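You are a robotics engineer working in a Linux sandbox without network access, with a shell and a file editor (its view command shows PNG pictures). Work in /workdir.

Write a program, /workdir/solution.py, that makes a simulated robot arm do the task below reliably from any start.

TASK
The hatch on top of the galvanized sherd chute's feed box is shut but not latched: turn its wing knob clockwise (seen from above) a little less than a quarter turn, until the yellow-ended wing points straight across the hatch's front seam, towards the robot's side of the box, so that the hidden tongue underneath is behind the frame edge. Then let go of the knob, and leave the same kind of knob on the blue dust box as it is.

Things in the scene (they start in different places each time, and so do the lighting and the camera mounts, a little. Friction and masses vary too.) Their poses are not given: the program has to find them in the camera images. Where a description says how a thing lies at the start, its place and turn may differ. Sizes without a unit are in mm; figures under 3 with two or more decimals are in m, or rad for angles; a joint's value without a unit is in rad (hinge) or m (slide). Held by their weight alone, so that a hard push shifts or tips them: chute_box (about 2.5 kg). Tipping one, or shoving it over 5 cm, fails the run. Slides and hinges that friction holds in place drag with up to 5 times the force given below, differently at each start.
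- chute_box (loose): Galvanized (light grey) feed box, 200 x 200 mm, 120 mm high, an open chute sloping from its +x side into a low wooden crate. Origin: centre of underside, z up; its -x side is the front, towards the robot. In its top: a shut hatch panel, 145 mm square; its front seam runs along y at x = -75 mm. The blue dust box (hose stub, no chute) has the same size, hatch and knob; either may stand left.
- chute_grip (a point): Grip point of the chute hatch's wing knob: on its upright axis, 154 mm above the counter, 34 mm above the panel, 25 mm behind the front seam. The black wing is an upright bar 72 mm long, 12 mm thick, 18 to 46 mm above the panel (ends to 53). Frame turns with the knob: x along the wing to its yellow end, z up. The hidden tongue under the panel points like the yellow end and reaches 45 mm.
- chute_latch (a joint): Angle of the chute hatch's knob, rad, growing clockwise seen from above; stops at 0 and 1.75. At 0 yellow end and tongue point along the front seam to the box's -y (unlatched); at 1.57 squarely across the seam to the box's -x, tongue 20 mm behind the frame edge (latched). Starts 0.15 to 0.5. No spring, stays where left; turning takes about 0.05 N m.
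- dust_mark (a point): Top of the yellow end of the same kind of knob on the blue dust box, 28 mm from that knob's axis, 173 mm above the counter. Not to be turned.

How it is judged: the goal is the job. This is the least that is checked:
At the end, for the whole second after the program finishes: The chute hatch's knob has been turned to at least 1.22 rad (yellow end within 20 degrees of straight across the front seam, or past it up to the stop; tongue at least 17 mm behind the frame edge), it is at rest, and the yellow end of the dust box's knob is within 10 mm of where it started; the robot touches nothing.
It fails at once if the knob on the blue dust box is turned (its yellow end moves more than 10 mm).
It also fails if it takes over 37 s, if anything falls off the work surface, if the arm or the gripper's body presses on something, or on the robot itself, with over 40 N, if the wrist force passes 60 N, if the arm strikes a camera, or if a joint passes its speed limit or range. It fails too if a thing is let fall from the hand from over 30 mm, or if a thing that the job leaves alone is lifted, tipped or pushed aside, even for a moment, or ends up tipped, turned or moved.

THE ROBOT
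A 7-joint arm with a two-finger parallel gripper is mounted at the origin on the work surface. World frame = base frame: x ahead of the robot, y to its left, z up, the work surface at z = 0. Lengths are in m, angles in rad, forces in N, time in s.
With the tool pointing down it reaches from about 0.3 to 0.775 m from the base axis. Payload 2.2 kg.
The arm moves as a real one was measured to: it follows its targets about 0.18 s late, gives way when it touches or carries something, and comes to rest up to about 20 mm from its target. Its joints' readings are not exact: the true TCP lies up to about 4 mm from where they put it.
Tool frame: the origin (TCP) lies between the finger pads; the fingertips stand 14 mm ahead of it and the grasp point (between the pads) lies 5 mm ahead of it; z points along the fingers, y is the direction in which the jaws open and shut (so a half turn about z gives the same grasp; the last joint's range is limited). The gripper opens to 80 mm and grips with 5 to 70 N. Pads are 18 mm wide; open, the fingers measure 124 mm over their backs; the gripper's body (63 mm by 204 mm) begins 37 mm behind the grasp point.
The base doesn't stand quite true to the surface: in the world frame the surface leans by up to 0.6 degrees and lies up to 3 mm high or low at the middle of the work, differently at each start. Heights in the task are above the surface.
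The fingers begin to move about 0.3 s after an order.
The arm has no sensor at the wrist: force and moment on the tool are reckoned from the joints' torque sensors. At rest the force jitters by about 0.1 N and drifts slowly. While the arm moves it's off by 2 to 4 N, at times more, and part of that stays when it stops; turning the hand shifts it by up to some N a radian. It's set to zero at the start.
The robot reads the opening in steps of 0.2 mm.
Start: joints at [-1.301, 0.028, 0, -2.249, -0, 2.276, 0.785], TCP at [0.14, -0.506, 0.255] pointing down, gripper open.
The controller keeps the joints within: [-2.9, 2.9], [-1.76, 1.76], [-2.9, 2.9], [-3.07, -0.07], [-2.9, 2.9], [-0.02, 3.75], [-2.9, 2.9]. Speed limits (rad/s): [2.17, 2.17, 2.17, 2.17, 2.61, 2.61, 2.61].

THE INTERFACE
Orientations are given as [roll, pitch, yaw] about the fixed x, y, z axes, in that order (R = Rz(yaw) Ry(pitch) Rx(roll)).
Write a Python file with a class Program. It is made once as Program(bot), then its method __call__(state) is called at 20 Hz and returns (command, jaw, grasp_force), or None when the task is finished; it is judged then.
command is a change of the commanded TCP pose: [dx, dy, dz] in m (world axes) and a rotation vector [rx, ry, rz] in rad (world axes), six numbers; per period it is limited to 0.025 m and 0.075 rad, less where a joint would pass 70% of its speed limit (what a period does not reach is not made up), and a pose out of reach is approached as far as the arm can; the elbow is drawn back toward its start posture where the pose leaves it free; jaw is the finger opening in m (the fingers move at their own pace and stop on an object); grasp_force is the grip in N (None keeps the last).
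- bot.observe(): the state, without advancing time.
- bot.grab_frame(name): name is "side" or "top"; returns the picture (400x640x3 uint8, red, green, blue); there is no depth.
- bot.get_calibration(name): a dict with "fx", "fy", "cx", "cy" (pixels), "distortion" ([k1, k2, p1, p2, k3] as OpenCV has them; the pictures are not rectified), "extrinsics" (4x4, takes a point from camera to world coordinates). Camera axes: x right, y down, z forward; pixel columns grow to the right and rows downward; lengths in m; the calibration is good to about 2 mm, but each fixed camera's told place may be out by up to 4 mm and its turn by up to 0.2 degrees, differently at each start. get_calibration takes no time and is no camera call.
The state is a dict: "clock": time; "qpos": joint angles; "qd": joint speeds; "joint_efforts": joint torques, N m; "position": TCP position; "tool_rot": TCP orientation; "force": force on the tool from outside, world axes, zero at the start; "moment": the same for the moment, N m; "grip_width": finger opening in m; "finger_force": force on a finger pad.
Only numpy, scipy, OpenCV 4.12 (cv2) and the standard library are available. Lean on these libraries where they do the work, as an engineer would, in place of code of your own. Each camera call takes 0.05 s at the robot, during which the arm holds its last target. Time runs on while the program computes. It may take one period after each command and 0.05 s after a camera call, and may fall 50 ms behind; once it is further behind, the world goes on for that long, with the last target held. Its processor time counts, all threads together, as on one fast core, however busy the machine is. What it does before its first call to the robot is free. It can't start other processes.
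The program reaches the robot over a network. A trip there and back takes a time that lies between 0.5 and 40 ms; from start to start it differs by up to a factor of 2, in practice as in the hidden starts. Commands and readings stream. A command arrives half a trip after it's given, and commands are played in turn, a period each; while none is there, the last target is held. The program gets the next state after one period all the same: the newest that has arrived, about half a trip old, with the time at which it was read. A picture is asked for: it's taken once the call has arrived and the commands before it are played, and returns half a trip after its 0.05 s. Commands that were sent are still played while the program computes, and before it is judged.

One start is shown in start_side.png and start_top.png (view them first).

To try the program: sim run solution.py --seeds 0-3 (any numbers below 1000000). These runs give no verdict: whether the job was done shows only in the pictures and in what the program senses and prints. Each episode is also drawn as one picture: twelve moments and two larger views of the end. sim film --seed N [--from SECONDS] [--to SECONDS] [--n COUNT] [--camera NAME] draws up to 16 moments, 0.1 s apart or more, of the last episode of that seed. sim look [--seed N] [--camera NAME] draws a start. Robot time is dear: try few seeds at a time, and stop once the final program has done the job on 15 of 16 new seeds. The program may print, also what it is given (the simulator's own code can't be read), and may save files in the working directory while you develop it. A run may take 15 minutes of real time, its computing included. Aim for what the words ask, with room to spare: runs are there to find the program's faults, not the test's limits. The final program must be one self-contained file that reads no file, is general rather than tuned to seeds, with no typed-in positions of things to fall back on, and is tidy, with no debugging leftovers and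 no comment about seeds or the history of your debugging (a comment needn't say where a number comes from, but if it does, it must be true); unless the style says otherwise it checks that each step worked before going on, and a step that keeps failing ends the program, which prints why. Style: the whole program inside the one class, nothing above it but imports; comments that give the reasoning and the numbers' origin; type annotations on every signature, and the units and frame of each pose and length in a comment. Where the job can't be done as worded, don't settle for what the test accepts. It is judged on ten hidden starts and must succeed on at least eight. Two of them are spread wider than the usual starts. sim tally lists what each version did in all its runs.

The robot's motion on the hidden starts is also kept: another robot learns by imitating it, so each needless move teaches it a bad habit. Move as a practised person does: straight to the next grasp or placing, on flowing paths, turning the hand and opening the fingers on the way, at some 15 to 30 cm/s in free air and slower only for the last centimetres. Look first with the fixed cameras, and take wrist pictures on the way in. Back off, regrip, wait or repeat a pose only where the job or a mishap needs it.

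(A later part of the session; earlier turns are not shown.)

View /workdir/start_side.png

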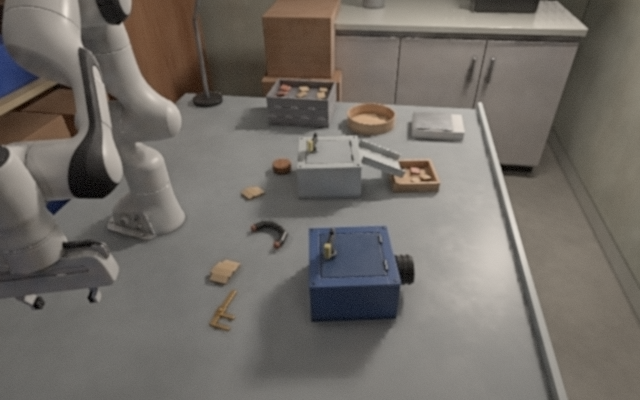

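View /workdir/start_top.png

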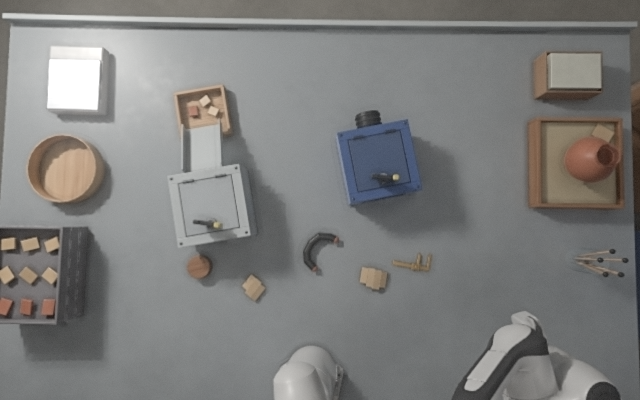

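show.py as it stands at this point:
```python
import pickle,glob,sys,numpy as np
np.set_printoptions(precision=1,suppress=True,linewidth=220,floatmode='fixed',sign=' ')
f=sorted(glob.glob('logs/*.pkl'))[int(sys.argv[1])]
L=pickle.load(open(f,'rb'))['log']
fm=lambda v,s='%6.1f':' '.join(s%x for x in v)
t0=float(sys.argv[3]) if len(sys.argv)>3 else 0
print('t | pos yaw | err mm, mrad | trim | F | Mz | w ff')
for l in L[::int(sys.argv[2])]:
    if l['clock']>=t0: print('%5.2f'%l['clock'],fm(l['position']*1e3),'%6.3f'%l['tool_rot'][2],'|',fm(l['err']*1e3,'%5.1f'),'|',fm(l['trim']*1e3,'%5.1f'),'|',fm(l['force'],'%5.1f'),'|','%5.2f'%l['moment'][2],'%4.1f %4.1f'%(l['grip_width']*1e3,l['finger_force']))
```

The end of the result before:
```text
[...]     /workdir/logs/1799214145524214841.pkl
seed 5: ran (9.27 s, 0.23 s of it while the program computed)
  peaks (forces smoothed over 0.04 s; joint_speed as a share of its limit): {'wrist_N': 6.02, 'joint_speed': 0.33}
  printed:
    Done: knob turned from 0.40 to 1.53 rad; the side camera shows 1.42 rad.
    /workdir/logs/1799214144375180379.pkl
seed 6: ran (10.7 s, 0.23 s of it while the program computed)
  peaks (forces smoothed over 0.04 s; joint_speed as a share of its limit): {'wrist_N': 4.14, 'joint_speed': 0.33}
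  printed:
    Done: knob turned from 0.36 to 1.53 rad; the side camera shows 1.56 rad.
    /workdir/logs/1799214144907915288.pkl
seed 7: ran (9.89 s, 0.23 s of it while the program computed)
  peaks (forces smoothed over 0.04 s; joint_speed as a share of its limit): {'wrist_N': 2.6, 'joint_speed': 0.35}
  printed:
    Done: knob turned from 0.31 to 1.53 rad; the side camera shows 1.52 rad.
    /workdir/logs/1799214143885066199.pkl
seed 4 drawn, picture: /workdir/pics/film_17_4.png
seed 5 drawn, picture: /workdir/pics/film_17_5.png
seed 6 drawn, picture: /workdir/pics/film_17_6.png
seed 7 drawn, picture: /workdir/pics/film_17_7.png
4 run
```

```bash
cd /workdir; python3 show.py -3 2; python3 show.py -1 2 3
```

View /workdir/pics/film_17_5.png

```text
t | pos yaw | err mm, mrad | trim | F | Mz | w ff
 0.00  139.5 -504.6  253.1 -1.301 |   0.0   0.0   0.0  -3.5  -1.0   0.0 |   0.0   0.0   0.0  -0.3  -0.1   0.0 |   0.0   0.0   0.0 |  0.00 80.6  0.0
 0.46  139.5 -504.6  253.1 -1.301 |   0.0   0.0  -0.0  -3.5  -1.0   0.0 |   0.0   0.0  -0.0  -1.0  -0.3   0.0 |   0.0  -0.0   0.0 | -0.00 80.6  0.0
 0.56  139.5 -504.6  253.1 -1.301 |   0.1   0.1   0.0  -3.5  -1.0   0.7 |   0.0   0.0  -0.0  -1.7  -0.5   0.0 |   0.0  -0.0   0.0 | -0.01 80.6  0.0
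 0.66  139.8 -504.4  253.0 -1.300 |   1.3   0.8   0.2  -3.9  -1.1   7.4 |   0.0   0.0   0.0  -2.5  -0.7   0.3 |  -0.4  -0.7   0.3 | -0.07 80.6  0.0
 0.76  142.8 -502.9  252.3 -1.288 |   3.1   2.4   0.9  -5.3  -1.5  19.8 |   0.1   0.1   0.2  -3.5  -1.0   1.2 |  -1.7  -1.3   0.4 | -0.00 75.8  0.0
 0.86  151.4 -499.1  250.6 -1.246 |   4.3   5.2   2.5  -7.2  -2.0  29.0 |  -0.1   0.3   0.6  -4.8  -1.3   1.5 |  -2.4  -2.7   0.9 | -0.02 66.5  0.0
 0.96  166.7 -491.9  248.5 -1.175 |   4.4   8.1   4.7  -9.1  -2.6  36.9 |  -0.7   0.8   1.4  -6.6  -1.8   0.5 |  -1.8  -2.8  -0.4 | -0.07 60.8  0.0
 1.06  187.5 -480.7  247.1 -1.079 |   3.3   9.9   6.1  -9.9  -3.2  43.6 |  -2.0   1.4   2.6  -8.5  -2.3  -1.3 |  -2.0  -3.2  -0.0 |  0.06 60.2  0.0
 1.16  211.1 -466.1  247.2 -0.970 |   1.7   9.8   5.9  -9.1  -3.8  48.4 |  -3.8   1.9   3.8 -10.4  -3.0  -3.2 |  -0.9  -4.0   0.3 | -0.06 59.9  0.0
 1.26  234.6 -449.8  248.6 -0.856 |   0.8   8.3   4.5  -6.6  -4.5  51.1 |  -5.8   2.2   4.8 -11.9  -3.8  -4.7 |  -1.2  -3.2  -0.8 |  0.18 59.9  0.0
 1.36  256.5 -433.1  250.7 -0.741 |   1.4   6.5   2.5  -3.1  -5.1  52.6 |  -7.9   2.1   5.4 -12.7  -4.8  -6.0 |  -1.7  -3.9  -1.3 |  0.34 59.9  0.0
 1.46  276.8 -416.9  252.6 -0.626 |   3.6   5.2   0.6   0.5  -5.5  53.8 |  -9.5   1.7   5.6 -12.8  -5.9  -6.9 |  -1.1  -4.0   0.7 |  0.28 59.9  0.0
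 1.56  296.5 -401.3  254.0 -0.510 |   6.5   4.4  -0.8   3.7  -5.4  55.0 | -10.6   1.1   5.5 -12.3  -7.0  -7.7 |  -2.2  -4.0  -0.2 |  0.58 59.9  0.0
 1.66  316.2 -386.0  254.6 -0.395 |   9.3   4.0  -1.4   6.0  -4.8  56.1 | -11.1   0.5   5.2 -11.2  -8.0  -8.2 |  -1.5  -4.4  -0.1 |  0.57 59.9  0.0
 1.76  335.5 -370.0  254.7 -0.279 |  12.6   2.8  -1.6   8.3  -3.6  57.2 | -11.1  -0.4   4.9  -9.7  -8.9  -8.5 |  -3.5  -4.7  -0.1 |  1.03 59.9  0.0
 1.86  354.2 -353.0  255.0 -0.163 |  16.4   0.7  -1.8  10.9  -1.6  58.2 | -10.2  -1.6   4.5  -7.7  -9.4  -8.5 |  -1.9  -4.8  -0.3 |  0.81 59.9  0.0
 1.96  373.2 -335.9  256.0 -0.048 |  19.9  -1.5  -2.9  13.3   1.4  59.3 |  -8.7  -3.3   4.0  -5.1  -9.3  -8.4 |  -3.2  -4.9   0.0 |  1.09 59.9  0.0
 2.06  394.2 -320.2  257.5  0.068 |  21.5  -2.4  -4.4  14.8   7.5  60.7 |  -6.7  -5.2   3.2  -2.2  -8.3  -8.0 |  -2.0  -5.3  -1.2 |  1.02 59.9  0.0
 2.16  417.1 -305.9  258.3  0.182 |  21.0  -2.0  -5.2  13.4  15.8  62.3 |  -4.6  -7.1   2.2   0.7  -5.6  -7.2 |  -2.6  -5.7  -1.8 |  1.23 59.9  0.0
 2.26  440.6 -293.0  257.9  0.292 |  19.0  -0.8  -4.8   9.8  24.3  63.0 |  -2.9  -8.8   1.2   2.9  -1.2  -5.7 |  -3.7  -3.6   0.2 |  1.08 59.9  0.0
 2.36  462.8 -281.7  256.3  0.396 |  16.5   1.0  -3.2   6.9  27.5  61.1 |  -1.4 -10.0   0.5   4.6   4.2  -3.5 |  -2.1  -5.9   0.2 |  1.29 59.9  0.0
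 2.46  482.4 -272.1  254.2  0.488 |  14.0   2.6  -1.0   2.6  24.4  57.3 |  -0.2 -10.6   0.2   5.4   9.3  -0.7 |  -2.2  -5.6   1.2 |  1.30 59.9  0.0
 2.56  498.8 -264.3  252.2  0.565 |  11.4   4.0   1.0  -1.8  18.9  51.8 |   0.8 -10.8   0.3   5.4  13.3   2.8 |  -3.0  -6.3   0.5 |  1.49 59.9  0.0
 2.66  511.9 -258.5  250.7  0.626 |   8.7   5.1   2.3  -5.3  13.2  45.1 |   1.6 -10.6   0.7   4.5  16.3   6.7 |  -0.4  -7.8  -0.5 |  1.58 59.9  0.0
 2.76  521.6 -254.4  248.9  0.671 |   6.1   5.6   2.2  -7.6   9.0  37.1 |   2.3  -9.9   1.4   3.1  18.3  10.9 |  -2.1  -7.6   0.3 |  1.66 59.9  0.0
 2.86  528.0 -251.3  245.1  0.700 |   3.9   5.2   0.1  -8.8   5.5  28.6 |   2.7  -9.1   2.1   1.4  19.6  14.9 |  -1.7  -6.5   1.4 |  1.44 59.9  0.0
 2.96  530.0 -249.0  237.3  0.718 |   3.7   4.1  -2.7 -11.7  -5.4  20.6 |   3.3  -8.4   2.8  -0.7  19.2  18.5 |   0.5  -5.8   1.6 |  1.20 59.9  0.0
 3.06  530.8 -248.0  226.4  0.728 |   3.4   3.5  -5.4 -13.5 -14.4  13.8 |   3.9  -7.7   3.2  -3.4  16.6  21.3 |   0.3  -6.6   1.0 |  1.36 59.9  0.0
 3.16  532.8 -248.4  213.8  0.733 |   1.5   3.9  -6.7 -13.4 -16.6   8.4 |   4.3  -6.9   3.3  -6.1  13.4  23.2 |  -0.4  -6.7   1.5 |  1.37 59.9  0.0
 3.26  535.0 -249.0  200.6  0.738 |  -0.7   4.5  -6.4 -13.1 -15.8   3.9 |   4.3  -6.0   3.2  -8.7  10.1  24.2 |  -1.3  -6.6   1.1 |  1.39 59.9  0.0
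 3.36  537.0 -249.3  188.2  0.741 |  -2.8   4.8  -5.1 -12.5 -13.8   0.3 |   3.8  -5.1   3.3 -11.2   7.3  24.4 |  -1.1  -6.9   0.9 |  1.45 59.9  0.0
 3.46  538.2 -249.0  177.6  0.744 |  -3.9   4.5  -3.5 -11.6 -11.4  -2.6 |   3.1  -4.2   3.4 -13.6   4.9  24.0 |  -0.9  -6.9  -0.7 |  1.42 59.9  0.0
 3.56  538.5 -248.3  169.6  0.746 |  -4.2   3.9  -2.2 -10.3  -9.1  -4.6 |   2.3  -3.4   3.5 -15.7   3.0  23.2 |  -0.7  -7.0  -1.2 |  1.43 59.9  0.0
 3.66  538.3 -247.5  164.7  0.748 |  -4.0   3.0  -1.5  -8.2  -7.2  -6.0 |   1.5  -2.7   3.6 -17.5   1.4  22.1 |  -0.6  -7.2  -0.7 |  1.47 59.9  0.0
 3.76  537.7 -246.8  162.4  0.749 |  -3.5   2.4  -1.4  -5.1  -5.7  -7.3 |   0.7  -2.2   3.6 -18.7   0.2  20.7 |  -0.9  -7.6  -0.3 |  1.59 59.9  0.0
 3.86  537.6 -246.5  161.3  0.750 |  -3.3   2.0  -1.1  -2.1  -4.6  -8.4 |   0.1  -1.8   3.4 -19.2  -0.8  19.1 |  -0.9  -8.0   0.2 |  1.65 59.9  0.0
 3.96  537.4 -246.4  160.5  0.751 |  -3.1   1.9  -0.5   0.6  -3.9  -9.1 |  -0.6  -1.4   3.3 -19.3  -1.6  17.3 |  -1.2  -8.0   0.6 |  1.65 59.9  0.0
 4.06  537.2 -246.5  159.8  0.751 |  -2.9   2.0   0.2   3.1  -3.7  -9.5 |  -1.2  -1.0   3.3 -18.8  -2.3  15.4 |  -0.8  -8.0   0.8 |  1.63 59.9  0.0
 4.16  536.8 -246.6  159.0  0.751 |  -2.5   2.1   1.0   5.3  -3.9  -9.7 |  -1.7  -0.6   3.5 -17.8  -3.1  13.5 |  -0.7  -7.9   0.5 |  1.61 58.8  0.0
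 4.26  536.4 -246.7  158.4  0.752 |  -2.2   2.2   1.6   7.2  -4.3  -9.8 |  -2.1  -0.2   3.8 -16.5  -3.9  11.5 |  -0.7  -7.7   0.6 |  1.60 50.8  0.0
 4.36  536.1 -246.8  157.8  0.752 |  -1.8   2.3   2.2   9.0  -4.9 -10.0 |  -2.3   0.1   4.0 -15.6  -4.4  10.5 |  -0.8  -7.7   0.9 |  1.57 41.1  0.0
 4.46  535.8 -246.9  157.4  0.752 |  -1.6   2.4   2.6  10.5  -5.5 -10.2 |  -2.3   0.1   4.0 -15.6  -4.4  10.5 |  -0.4  -7.4   1.2 |  1.52 31.1  0.0
 4.56  535.7 -247.0  157.2  0.752 |  -1.4   2.6   2.8  12.1  -6.1 -10.3 |  -2.3   0.1   4.0 -15.6  -4.4  10.5 |  -0.3  -7.6   1.3 |  1.54 21.1  0.0
 4.66  536.1 -247.7  157.3  0.751 |  -1.9   3.2   2.7  14.8  -3.1  -9.5 |  -2.3   0.1   4.0 -14.9  -4.5   9.8 |  -2.2  -5.1   2.6 |  1.43 11.8 39.7
 4.76  536.0 -247.6  157.3  0.750 |  -1.8   3.1   2.7  15.3  -3.3  -8.5 |  -2.3   0.1   4.0 -13.4  -4.9   8.5 |   1.0  -8.1   1.3 |  1.52 11.8 39.6
 4.86  536.0 -247.6  157.3  0.748 |  -1.6   2.8   2.7  15.3  -3.4  -8.0 |  -2.3   0.1   4.0 -11.9  -5.2   7.4 |   1.4  -8.1   1.1 |  1.58 11.8 39.6
 4.96  536.0 -247.6  157.2  0.743 |  -1.2   2.3   2.8  13.1  -2.6 -14.4 |  -2.3   0.1   4.0 -10.5  -5.5   6.5 |   1.4  -7.5   1.1 |  1.53 11.8 39.6
 5.06  536.0 -247.7  157.2  0.721 |  -0.9   1.9   2.8   9.1  -1.0 -29.9 |  -2.3   0.1   4.0  -9.5  -5.6   5.4 |   1.9  -6.0   1.4 |  1.33 11.8 39.6
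 5.16  536.0 -247.8  157.2  0.666 |  -0.8   1.7   2.8   7.7  -0.2 -41.8 |  -2.3   0.1   4.0  -8.7  -5.6   4.6 |   1.9  -6.2   1.9 |  1.30 11.8 39.6
 5.26  536.0 -247.9  157.2  0.590 |  -0.8   1.5   2.8   8.0  -0.1 -50.7 |  -2.3   0.1   4.0  -7.9  -5.6   3.7 |   2.2  -5.8   2.3 |  1.14 11.8 39.6
 5.36  536.1 -248.0  157.2  0.505 |  -0.7   1.5   2.8   8.5   0.1 -55.3 |  -2.3   0.1   4.0  -7.1  -5.6   2.2 |   2.9  -6.0   1.2 |  1.07 11.8 39.6
 5.46  536.1 -248.1  157.2  0.416 |  -0.7   1.5   2.8   8.8   0.3 -56.6 |  -2.3   0.1   4.0  -6.2  -5.6   0.5 |   3.1  -6.1  -0.5 |  1.03 11.8 39.6
 5.56  536.2 -248.3  157.2  0.325 |  -0.7   1.5   2.8   8.9   0.6 -56.2 |  -2.3   0.1   4.0  -5.3  -5.5  -1.2 |   3.5  -6.8  -0.2 |  1.02 11.8 39.6
 5.66  536.2 -248.4  157.2  0.234 |  -0.7   1.6   2.8   8.9   0.9 -55.0 |  -2.3   0.1   4.0  -4.4  -5.4  -2.8 |   2.6  -7.2  -0.7 |  1.12 11.8 39.6
 5.76  536.2 -248.5  157.2  0.143 |  -0.7   1.6   2.8   8.9   1.2 -53.5 |  -2.3   0.1   4.0  -3.5  -5.2  -4.1 |   3.8  -6.7   0.1 |  0.82 11.8 39.6
 5.86  536.2 -248.7  157.2  0.051 |  -0.6   1.7   2.8   8.9   1.5 -52.0 |  -2.3   0.1   4.0  -2.6  -5.1  -5.2 |   2.9  -6.1   0.5 |  0.80 11.8 39.6
 5.96  536.2 -248.8  157.3 -0.040 |  -0.6   1.7   2.7   8.9   1.8 -50.5 |  -2.3   0.1   4.0  -1.8  -4.9  -6.1 |   3.8  -4.4  -0.8 |  0.48 11.8 39.6
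 6.06  536.1 -249.0  157.3 -0.131 |  -0.5   1.8   2.7   8.9   2.0 -49.3 |  -2.3   0.1   4.0  -0.9  -4.7  -6.8 |   5.2  -4.1  -2.6 |  0.13 11.8 39.6
 6.16  536.1 -249.1  157.4 -0.221 |  -0.5   1.8   2.6   8.9   2.0 -48.3 |  -2.3   0.1   4.0   0.0  -4.5  -7.4 |   3.9  -4.3  -3.7 |  0.35 11.8 39.6
 6.26  536.0 -249.2  157.4 -0.301 |  -0.4   1.8   2.6   9.0   2.0 -47.0 |  -2.3   0.1   4.0   0.9  -4.2  -8.6 |   3.6  -3.7  -4.5 |  0.30 11.8 39.6
 6.36  536.0 -249.3  157.4 -0.358 |  -0.4   1.8   2.6   8.9   2.1 -42.9 |  -2.3   0.1   4.0   1.8  -4.0 -11.3 |   3.9  -3.5  -3.6 |  0.20 11.8 39.6
 6.46  536.0 -249.4  157.4 -0.389 |  -0.4   1.8   2.6   8.3   2.5 -34.9 |  -2.3   0.1   4.0   2.2  -3.9 -13.1 |   3.6  -1.9  -3.8 |  0.18 11.8 39.6
 6.56  536.0 -249.4  157.4 -0.404 |  -0.4   1.7   2.6   7.6   2.8 -25.3 |  -2.3   0.1   4.0   2.2  -3.9 -13.1 |   3.8  -2.2  -3.5 |  0.11 11.8 39.6
 6.66  536.0 -249.4  157.4 -0.410 |  -0.4   1.7   2.6   7.5   2.9 -19.0 |  -2.3   0.1   4.0   2.2  -3.9 -13.1 |   4.0  -2.7  -3.7 |  0.09 11.8 39.6
 6.76  536.0 -249.4  157.4 -0.413 |  -0.4   1.7   2.6   7.5   2.9 -16.4 |  -2.3   0.1   4.0   2.2  -3.9 -13.1 |   4.1  -2.9  -3.6 |  0.05 11.8 39.6
 6.86  535.9 -249.5  157.4 -0.416 |  -0.4   1.8   2.6   7.5   3.0 -13.5 |  -2.3   0.1   4.0   2.2  -3.9 -13.1 |   0.4  -1.8   0.3 |  0.02 16.6  0.0
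 6.96  535.9 -249.6  157.4 -0.417 |  -0.3   1.9   2.6   7.6   3.0 -12.0 |  -2.3   0.1   4.1   2.2  -3.9 -13.1 |   0.3  -1.5   0.1 |  0.01 25.9  0.0
 7.06  535.9 -249.6  157.4 -0.418 |  -0.3   1.9   2.6   7.6   3.0 -11.3 |  -2.3   0.1   4.3   2.2  -3.9 -13.1 |   0.1  -1.6   0.0 |  0.05 35.9  0.0
 7.16  535.9 -249.6  157.4 -0.418 |  -0.3   1.9   2.9   7.6   3.0 -10.8 |  -2.3   0.1   4.6   2.2  -3.9 -13.1 |   0.1  -1.7  -0.1 |  0.06 45.9  0.0
 7.26  536.1 -249.7  158.3 -0.419 |  -0.6   2.0   4.6   8.1   4.4 -10.3 |  -2.3   0.1   4.9   2.2  -3.9 -13.1 |  -0.4  -2.2  -0.9 |  0.15 55.8  0.0
 7.36  536.6 -249.9  162.7 -0.419 |  -1.1   2.1   8.5   9.3   8.0  -9.8 |  -2.3   0.1   5.2   2.2  -3.9 -13.1 |  -0.8  -2.5  -2.7 |  0.29 59.5  0.0
 7.46  536.2 -249.4  173.4 -0.420 |  -0.6   1.7  12.6   8.0   8.5  -9.0 |  -2.3   0.1   5.6   2.2  -3.9 -13.1 |  -1.2  -2.8  -3.1 |  0.35 59.9  0.0
 7.56  536.0 -248.9  191.3 -0.421 |  -0.5   1.2  13.4   5.8   9.0  -8.1 |  -2.3   0.1   6.1   2.2  -3.9 -13.1 |  -0.6  -2.2  -2.6 |  0.21 59.9  0.0
 7.66  536.0 -248.5  212.5 -0.422 |  -0.5   0.7   9.6   4.4  11.8  -7.4 |  -2.3   0.1   6.3   2.2  -3.9 -13.1 |  -0.9  -3.0  -1.8 |  0.31 59.9  0.0
 7.76  535.6 -248.0  230.6 -0.422 |  -0.0   0.2  -1.8   4.2  16.0  -6.8 |  -2.3   0.1   6.3   2.2  -3.9 -13.1 |  -1.5  -3.6   0.0 |  0.47 59.9  0.0
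t | pos yaw | err mm, mrad | trim | F | Mz | w ff
 3.06  421.1    5.2  258.1 -0.002 |  15.5  12.4  -5.0  -2.7  19.9  19.6 |   6.3  -4.4  -0.7  14.7   3.7 -23.0 |   4.9  -2.7   0.2 |  0.29 59.9  0.0
 3.16  436.6   28.4  256.9  0.053 |  13.3  12.6  -3.8  -8.0  15.1  23.6 |   7.8  -4.2  -1.5  13.4   7.0 -24.4 |   4.3  -0.4   0.1 |  0.16 59.9  0.0
 3.26  452.3   51.5  255.5  0.110 |  11.0  13.1  -2.4  -9.5  11.4  26.2 |   8.7  -4.0  -2.0  11.6   9.4 -25.2 |   7.0  -1.6  -0.5 |  0.31 59.9  0.0
 3.36  467.9   74.7  254.1  0.168 |   8.7  13.3  -0.9  -9.9  10.4  27.5 |   9.2  -3.7  -2.3   9.6  11.5 -25.7 |   7.4  -1.4   1.1 |  0.35 59.9  0.0
 3.46  483.4   98.4  252.8  0.226 |   6.6  13.1   0.4 -10.7  12.5  28.0 |   9.3  -3.4  -2.3   7.6  13.9 -26.0 |   8.8  -1.3   0.6 |  0.40 59.9  0.0
 3.56  498.2  122.3  251.6  0.286 |   5.1  12.6   1.5 -12.2  14.9  27.9 |   9.1  -3.2  -2.0   5.2  16.9 -26.3 |   7.8  -0.7   0.3 |  0.35 59.9  0.0
 3.66  511.8  146.2  250.9  0.345 |   4.9  12.3   2.2 -12.9  12.6  27.6 |   8.7  -3.1  -1.6   2.7  19.6 -26.7 |   8.6   1.1  -0.5 |  0.35 59.9  0.0
 3.76  524.7  170.0  250.9  0.404 |   5.3  11.9   2.2 -12.8   8.5  28.2 |   8.4  -3.0  -1.1   0.2  21.5 -27.1 |   6.0   0.7   0.1 |  0.26 59.9  0.0
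 3.86  537.1  194.0  251.5  0.459 |   6.0  11.0   1.6 -12.2   4.3  31.6 |   8.3  -3.1  -0.8  -2.3  22.6 -26.8 |   6.7   0.2  -0.3 |  0.32 59.9  0.0
 3.96  548.9  217.4  252.2  0.508 |   6.7   9.5   1.0 -11.6   0.6  37.7 |   8.3  -3.3  -0.6  -4.6  23.0 -25.1 |   6.4   0.5   0.5 |  0.30 59.9  0.0
 4.06  560.0  238.6  252.5  0.549 |   6.8   8.1   0.6 -10.3  -2.5  46.8 |   8.6  -3.6  -0.4  -6.8  22.6 -21.2 |   7.6   0.8   0.2 |  0.36 59.9  0.0
 4.16  570.1  256.6  252.1  0.585 |   6.2   6.9   1.0  -9.0  -5.3  52.8 |   8.9  -3.8  -0.2  -8.6  21.7 -15.1 |   6.7  -0.6   1.2 |  0.36 59.9  0.0
 4.26  579.1  270.7  251.2  0.620 |   4.9   6.1   1.9  -8.5  -8.2  51.5 |   9.2  -3.9   0.1 -10.4  20.2  -8.0 |   8.5  -0.8   0.4 |  0.45 59.9  0.0
 4.36  586.6  281.0  250.0  0.651 |   2.9   5.6   2.7  -8.3 -10.3  46.0 |   9.3  -3.8   0.7 -12.1  18.3  -1.0 |   8.2  -1.1   0.6 |  0.44 59.9  0.0
 4.46  592.5  287.8  247.5  0.674 |   0.7   5.2   2.3  -8.3 -10.6  38.6 |   9.2  -3.3   1.4 -13.7  16.2   5.5 |   7.7   0.4   0.9 |  0.39 59.9  0.0
 4.56  595.9  291.4  242.1  0.691 |  -0.8   5.0   0.4  -6.1 -12.0  30.5 |   8.9  -2.7   2.4 -15.1  13.9  11.1 |   8.2   1.1   1.3 |  0.40 59.9  0.0
 4.66  596.5  292.4  232.8  0.702 |  -0.6   5.5  -2.1   1.0 -19.7  22.8 |   8.7  -1.7   3.2 -15.3  10.4  15.7 |   8.6   1.3   1.6 |  0.45 59.9  0.0
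 4.76  597.3  293.2  221.0  0.710 |  -1.2   5.0  -4.2   4.8 -22.7  16.2 |   8.5  -0.7   3.9 -14.5   5.9  19.2 |   8.5   1.1   2.3 |  0.45 59.9  0.0
 4.86  599.0  294.7  208.2  0.715 |  -2.9   3.6  -5.1   5.1 -21.5  11.0 |   8.0   0.1   4.3 -13.4   1.5  21.6 |   8.8   0.7   2.0 |  0.46 59.9  0.0
 4.96  600.7  296.4  195.6  0.719 |  -4.5   1.8  -4.9   3.9 -18.7   7.0 |   7.2   0.5   4.5 -12.6  -2.4  23.2 |   8.6   1.3   1.7 |  0.45 59.9  0.0
 5.06  601.8  298.0  184.1  0.722 |  -5.7   0.2  -4.1   3.0 -15.0   3.8 |   6.1   0.6   4.7 -12.0  -5.6  24.1 |   8.6   2.2   0.5 |  0.43 59.9  0.0
 5.16  602.1  298.9  174.8  0.725 |  -5.9  -0.7  -3.0   3.3 -10.9   1.1 |   4.9   0.5   4.9 -11.3  -7.9  24.5 |   8.3   2.7  -0.4 |  0.40 59.9  0.0
 5.26  601.7  299.3  168.1  0.727 |  -5.6  -1.1  -2.2   4.9  -6.5  -1.3 |   3.8   0.3   5.0 -10.5  -9.5  24.3 |   8.8   1.6   1.2 |  0.46 59.9  0.0
 5.36  601.1  299.2  164.3  0.729 |  -4.9  -1.0  -1.9   7.6  -2.0  -3.4 |   2.8   0.1   5.0  -9.1 -10.1  23.7 |   8.6   1.8   1.2 |  0.46 59.9  0.0
 5.46  600.8  299.1  162.2  0.731 |  -4.6  -0.9  -1.6  10.3   2.2  -5.3 |   1.8  -0.0   4.8  -7.2  -9.8  22.8 |   9.0   2.4   2.0 |  0.49 59.9  0.0
 5.56  600.7  298.9  160.9  0.733 |  -4.6  -0.7  -0.8  13.1   5.8  -7.0 |   0.9  -0.2   4.6  -4.7  -8.9  21.4 |   8.8   2.5   1.8 |  0.47 59.9  0.0
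 5.66  600.7  298.8  159.8  0.734 |  -4.6  -0.5   0.2  14.8   8.0  -7.8 |  -0.0  -0.3   4.6  -1.8  -7.3  19.9 |   8.5   2.6   1.3 |  0.46 59.9  0.0
 5.76  600.5  298.8  158.8  0.733 |  -4.3  -0.6   1.2  13.4   7.7  -7.4 |  -0.9  -0.4   4.8   1.0  -5.8  18.4 |   8.6   2.7   1.3 |  0.46 59.9  0.0
 5.86  600.2  299.0  158.0  0.732 |  -4.0  -0.7   2.0  10.7   6.2  -6.4 |  -1.7  -0.6   5.2   3.3  -4.4  17.0 |   9.0   2.3   1.3 |  0.48 59.9  0.0
 5.96  599.7  298.9  157.5  0.731 |  -3.6  -0.7   2.5   7.9   4.4  -5.1 |  -2.5  -0.7   5.7   5.0  -3.5  16.0 |   8.6   2.3   1.4 |  0.45 59.9  0.0
 6.06  599.1  298.8  157.5  0.730 |  -3.0  -0.6   2.5   5.6   2.9  -3.8 |  -3.1  -0.9   6.2   6.2  -2.8  15.2 |   9.1   2.5   0.7 |  0.48 59.9  0.0
 6.16  598.5  298.7  158.0  0.728 |  -2.4  -0.5   2.0   3.9   1.8  -2.6 |  -3.6  -1.0   6.6   7.1  -2.4  14.6 |   9.3   2.2  -0.0 |  0.48 59.9  0.0
 6.26  597.9  298.5  158.7  0.728 |  -1.7  -0.3   1.3   2.7   1.1  -1.7 |  -4.0  -1.0   6.9   7.7  -2.1  14.2 |   9.5   2.2   0.3 |  0.49 58.8  0.0
 6.36  597.2  298.4  159.4  0.727 |  -1.1  -0.2   0.6   1.9   0.8  -1.1 |  -4.2  -1.1   7.1   8.1  -2.0  13.9 |   9.2   1.3   0.4 |  0.49 50.8  0.0
 6.46  596.7  298.3  160.0  0.726 |  -0.6  -0.1   0.0   1.4   0.5  -0.6 |  -4.3  -1.1   7.1   8.3  -1.9  13.9 |   9.2   1.4   0.1 |  0.49 41.1  0.0
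 6.56  596.3  298.2  160.3  0.726 |  -0.2   0.0  -0.3   1.2   0.4  -0.3 |  -4.3  -1.1   7.1   8.3  -1.9  13.9 |   9.1   1.4   0.3 |  0.48 31.1  0.0
 6.66  596.1  298.1  160.3  0.726 |   0.1   0.1  -0.3   1.1   0.3  -0.1 |  -4.3  -1.1   7.1   8.3  -1.9  13.9 |   9.2   1.2   0.3 |  0.50 21.1  0.0
 6.76  597.8  296.1  160.3  0.724 |  -1.7   2.1  -0.3   2.2   4.8   1.4 |  -4.3  -1.1   7.1   8.4  -1.7  14.0 |   6.2   5.2   1.7 |  0.42 11.8 39.7
 6.86  597.8  296.0  160.3  0.724 |  -1.6   2.2  -0.3   1.4   4.3   1.6 |  -4.3  -1.1   7.1   8.5  -1.3  14.2 |   9.8   1.0   1.0 |  0.46 11.8 39.7
 6.96  597.7  296.0  160.3  0.723 |  -1.4   2.0  -0.3   2.5   4.7   1.2 |  -4.3  -1.1   7.1   8.7  -0.8  14.5 |  10.2   1.1   0.8 |  0.49 11.8 39.7
 7.06  597.8  296.0  160.3  0.719 |  -1.1   1.6  -0.3   1.8   4.1  -6.6 |  -4.3  -1.1   7.1   8.9  -0.4  14.9 |  10.1   1.5   0.9 |  0.62 11.8 39.7
 7.16  597.8  295.9  160.3  0.706 |  -0.9   1.4  -0.3  -1.4   2.2 -30.0 |  -4.3  -1.1   7.1   8.9  -0.1  14.1 |   9.9   2.0   0.6 |  0.65 11.8 39.8
 7.26  597.7  296.0  160.3  0.657 |  -0.7   1.1  -0.3  -3.1   1.1 -48.5 |  -4.3  -1.1   7.1   8.6   0.0  12.5 |  10.0   1.9   1.0 |  0.65 11.8 39.8
 7.36  597.6  296.1  160.3  0.583 |  -0.5   0.8  -0.3  -2.0   1.2 -60.2 |  -4.3  -1.1   7.1   8.4   0.1  10.2 |  10.5   2.4   0.6 |  0.66 11.8 39.8
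 7.46  597.5  296.2  160.3  0.499 |  -0.3   0.6  -0.3  -0.4   1.7 -65.5 |  -4.3  -1.1   7.1   8.3   0.3   7.3 |   9.1   1.7  -0.3 |  0.57 11.8 39.8
 7.56  597.4  296.4  160.3  0.410 |  -0.2   0.4  -0.3   0.7   2.0 -66.2 |  -4.3  -1.1   7.1   8.3   0.5   4.1 |   7.9   1.9  -0.4 |  0.48 11.8 39.8
 7.66  597.3  296.5  160.3  0.318 |  -0.1   0.2  -0.3   1.5   2.2 -64.8 |  -4.3  -1.1   7.1   8.4   0.7   1.0 |   7.9   1.3  -2.0 |  0.47 11.8 39.8
 7.76  597.2  296.7  160.3  0.226 |  -0.1   0.1  -0.3   2.1   2.5 -62.3 |  -4.3  -1.1   7.1   8.6   1.0  -1.6 |   8.8   1.5  -2.0 |  0.46 11.8 39.8
 7.86  597.2  296.9  160.3  0.133 |  -0.1  -0.0  -0.3   2.6   2.9 -59.6 |  -4.3  -1.1   7.1   8.9   1.2  -3.9 |   9.4   1.8  -1.8 |  0.46 11.8 39.8
 7.96  597.1  297.1  160.3  0.040 |  -0.1  -0.1  -0.3   3.0   3.4 -57.0 |  -4.3  -1.1   7.1   9.2   1.6  -5.8 |   9.0   2.9  -2.7 |  0.35 11.8 39.7
 8.06  597.1  297.3  160.4 -0.052 |  -0.1  -0.2  -0.4   3.1   4.1 -54.7 |  -4.3  -1.1   7.1   9.5   2.0  -7.4 |   9.6   3.0  -4.1 |  0.33 11.8 39.7
 8.16  597.1  297.4  160.4 -0.144 |  -0.1  -0.3  -0.4   3.2   4.9 -52.8 |  -4.3  -1.1   7.1   9.8   2.4  -8.6 |   9.6   2.9  -4.6 |  0.29 11.8 39.7
 8.26  597.0  297.4  160.4 -0.235 |  -0.1  -0.1  -0.4   3.5   5.0 -51.2 |  -4.3  -1.1   7.1  10.1   3.0  -9.6 |   9.4   3.6  -3.7 |  0.21 11.8 39.7
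 8.36  596.8  297.4  160.4 -0.324 |   0.0   0.0  -0.4   3.9   5.2 -49.7 |  -4.3  -1.1   7.1  10.5   3.5 -10.6 |   8.4   3.1  -3.6 |  0.18 11.8 39.7
 8.46  596.7  297.3  160.4 -0.397 |   0.1   0.2  -0.4   4.4   5.4 -47.5 |  -4.3  -1.1   7.1  10.9   4.0 -12.5 |   7.7   3.1  -4.0 |  0.13 11.8 39.7
 8.56  596.7  297.3  160.4 -0.446 |   0.1   0.3  -0.4   4.5   5.4 -41.8 |  -4.3  -1.1   7.1  11.3   4.6 -15.8 |   8.2   2.5  -4.1 |  0.15 11.8 39.7
 8.66  596.7  297.3  160.4 -0.470 |   0.0   0.3  -0.4   4.2   5.3 -32.6 |  -4.3  -1.1   7.1  11.6   4.8 -17.8 |   8.2   1.7  -3.9 |  0.19 11.8 39.7
 8.76  596.7  297.3  160.4 -0.482 |  -0.0   0.3  -0.4   4.2   5.3 -23.0 |  -4.3  -1.1   7.1  11.6   4.8 -17.8 |   7.8   1.5  -4.1 |  0.20 11.8 39.7
 8.86  596.7  297.3  160.4 -0.488 |  -0.1   0.3  -0.4   4.2   5.3 -17.1 |  -4.3  -1.1   7.1  11.6   4.8 -17.8 |   7.7   1.1  -3.9 |  0.22 11.8 39.7
 8.96  596.7  297.3  160.4 -0.490 |  -0.1   0.3  -0.4   4.2   5.3 -14.5 |  -4.3  -1.1   7.1  11.6   4.8 -17.8 |   7.8   1.0  -3.6 |  0.22 11.8 39.7
 9.06  596.7  297.1  160.4 -0.494 |  -0.1   0.4  -0.4   4.1   5.2 -10.5 |  -4.3  -1.1   7.1  11.6   4.8 -17.8 |   5.6  -1.0  -0.9 |  0.09 16.6  0.0
 9.16  596.7  297.0  160.4 -0.497 |  -0.1   0.6  -0.4   4.1   5.1  -7.8 |  -4.3  -1.1   7.1  11.6   4.8 -17.8 |   5.6  -0.6  -0.6 |  0.08 25.9  0.0
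 9.26  596.8  297.0  160.4 -0.499 |  -0.2   0.6  -0.4   4.1   5.1  -6.3 |  -4.3  -1.1   7.1  11.6   4.8 -17.8 |   5.5  -0.6  -0.5 |  0.06 35.9  0.0
 9.36  596.9  296.8  160.4 -0.500 |  -0.2   0.8  -0.1   4.1   5.2  -5.3 |  -4.3  -1.1   7.0  11.6   4.8 -17.8 |   5.3  -0.7  -0.5 |  0.07 45.9  0.0
 9.46  597.1  296.6  161.1 -0.501 |  -0.5   0.9   1.8   3.5   6.1  -4.4 |  -4.3  -1.1   7.0  11.6   4.8 -17.8 |   5.2  -1.0  -0.8 |  0.09 55.8  0.0
 9.56  597.8  296.7  165.4 -0.502 |  -1.2   0.8   5.8   1.2   9.6  -3.4 |  -4.3  -1.1   7.1  11.6   4.8 -17.8 |   5.3  -1.2  -2.1 |  0.10 59.5  0.0
 9.66  597.2  296.5  175.9 -0.503 |  -0.6   1.0  10.2  -0.7   9.4  -2.3 |  -4.3  -1.1   7.2  11.6   4.8 -17.8 |   6.9  -0.7  -1.9 |  0.09 59.9  0.0
 9.76  595.9  296.3  193.3 -0.504 |   0.7   1.3  11.5  -3.4   7.5  -1.2 |  -4.3  -1.1   7.5  11.6   4.8 -17.8 |   5.7  -1.4  -2.5 |  0.11 59.9  0.0
 9.86  594.8  296.3  214.1 -0.505 |   1.8   1.2   8.0  -7.4   6.9  -0.4 |  -4.3  -1.1   7.5  11.6   4.8 -17.8 |   5.4  -1.6  -0.9 |  0.12 59.9  0.0
 9.96  593.8  296.2  232.0 -0.505 |   2.8   1.4  -3.2 -11.7   7.8   0.4 |  -4.3  -1.1   7.4  11.6   4.8 -17.8 |   5.2  -1.0  -0.0 |  0.07 59.9  0.0
```

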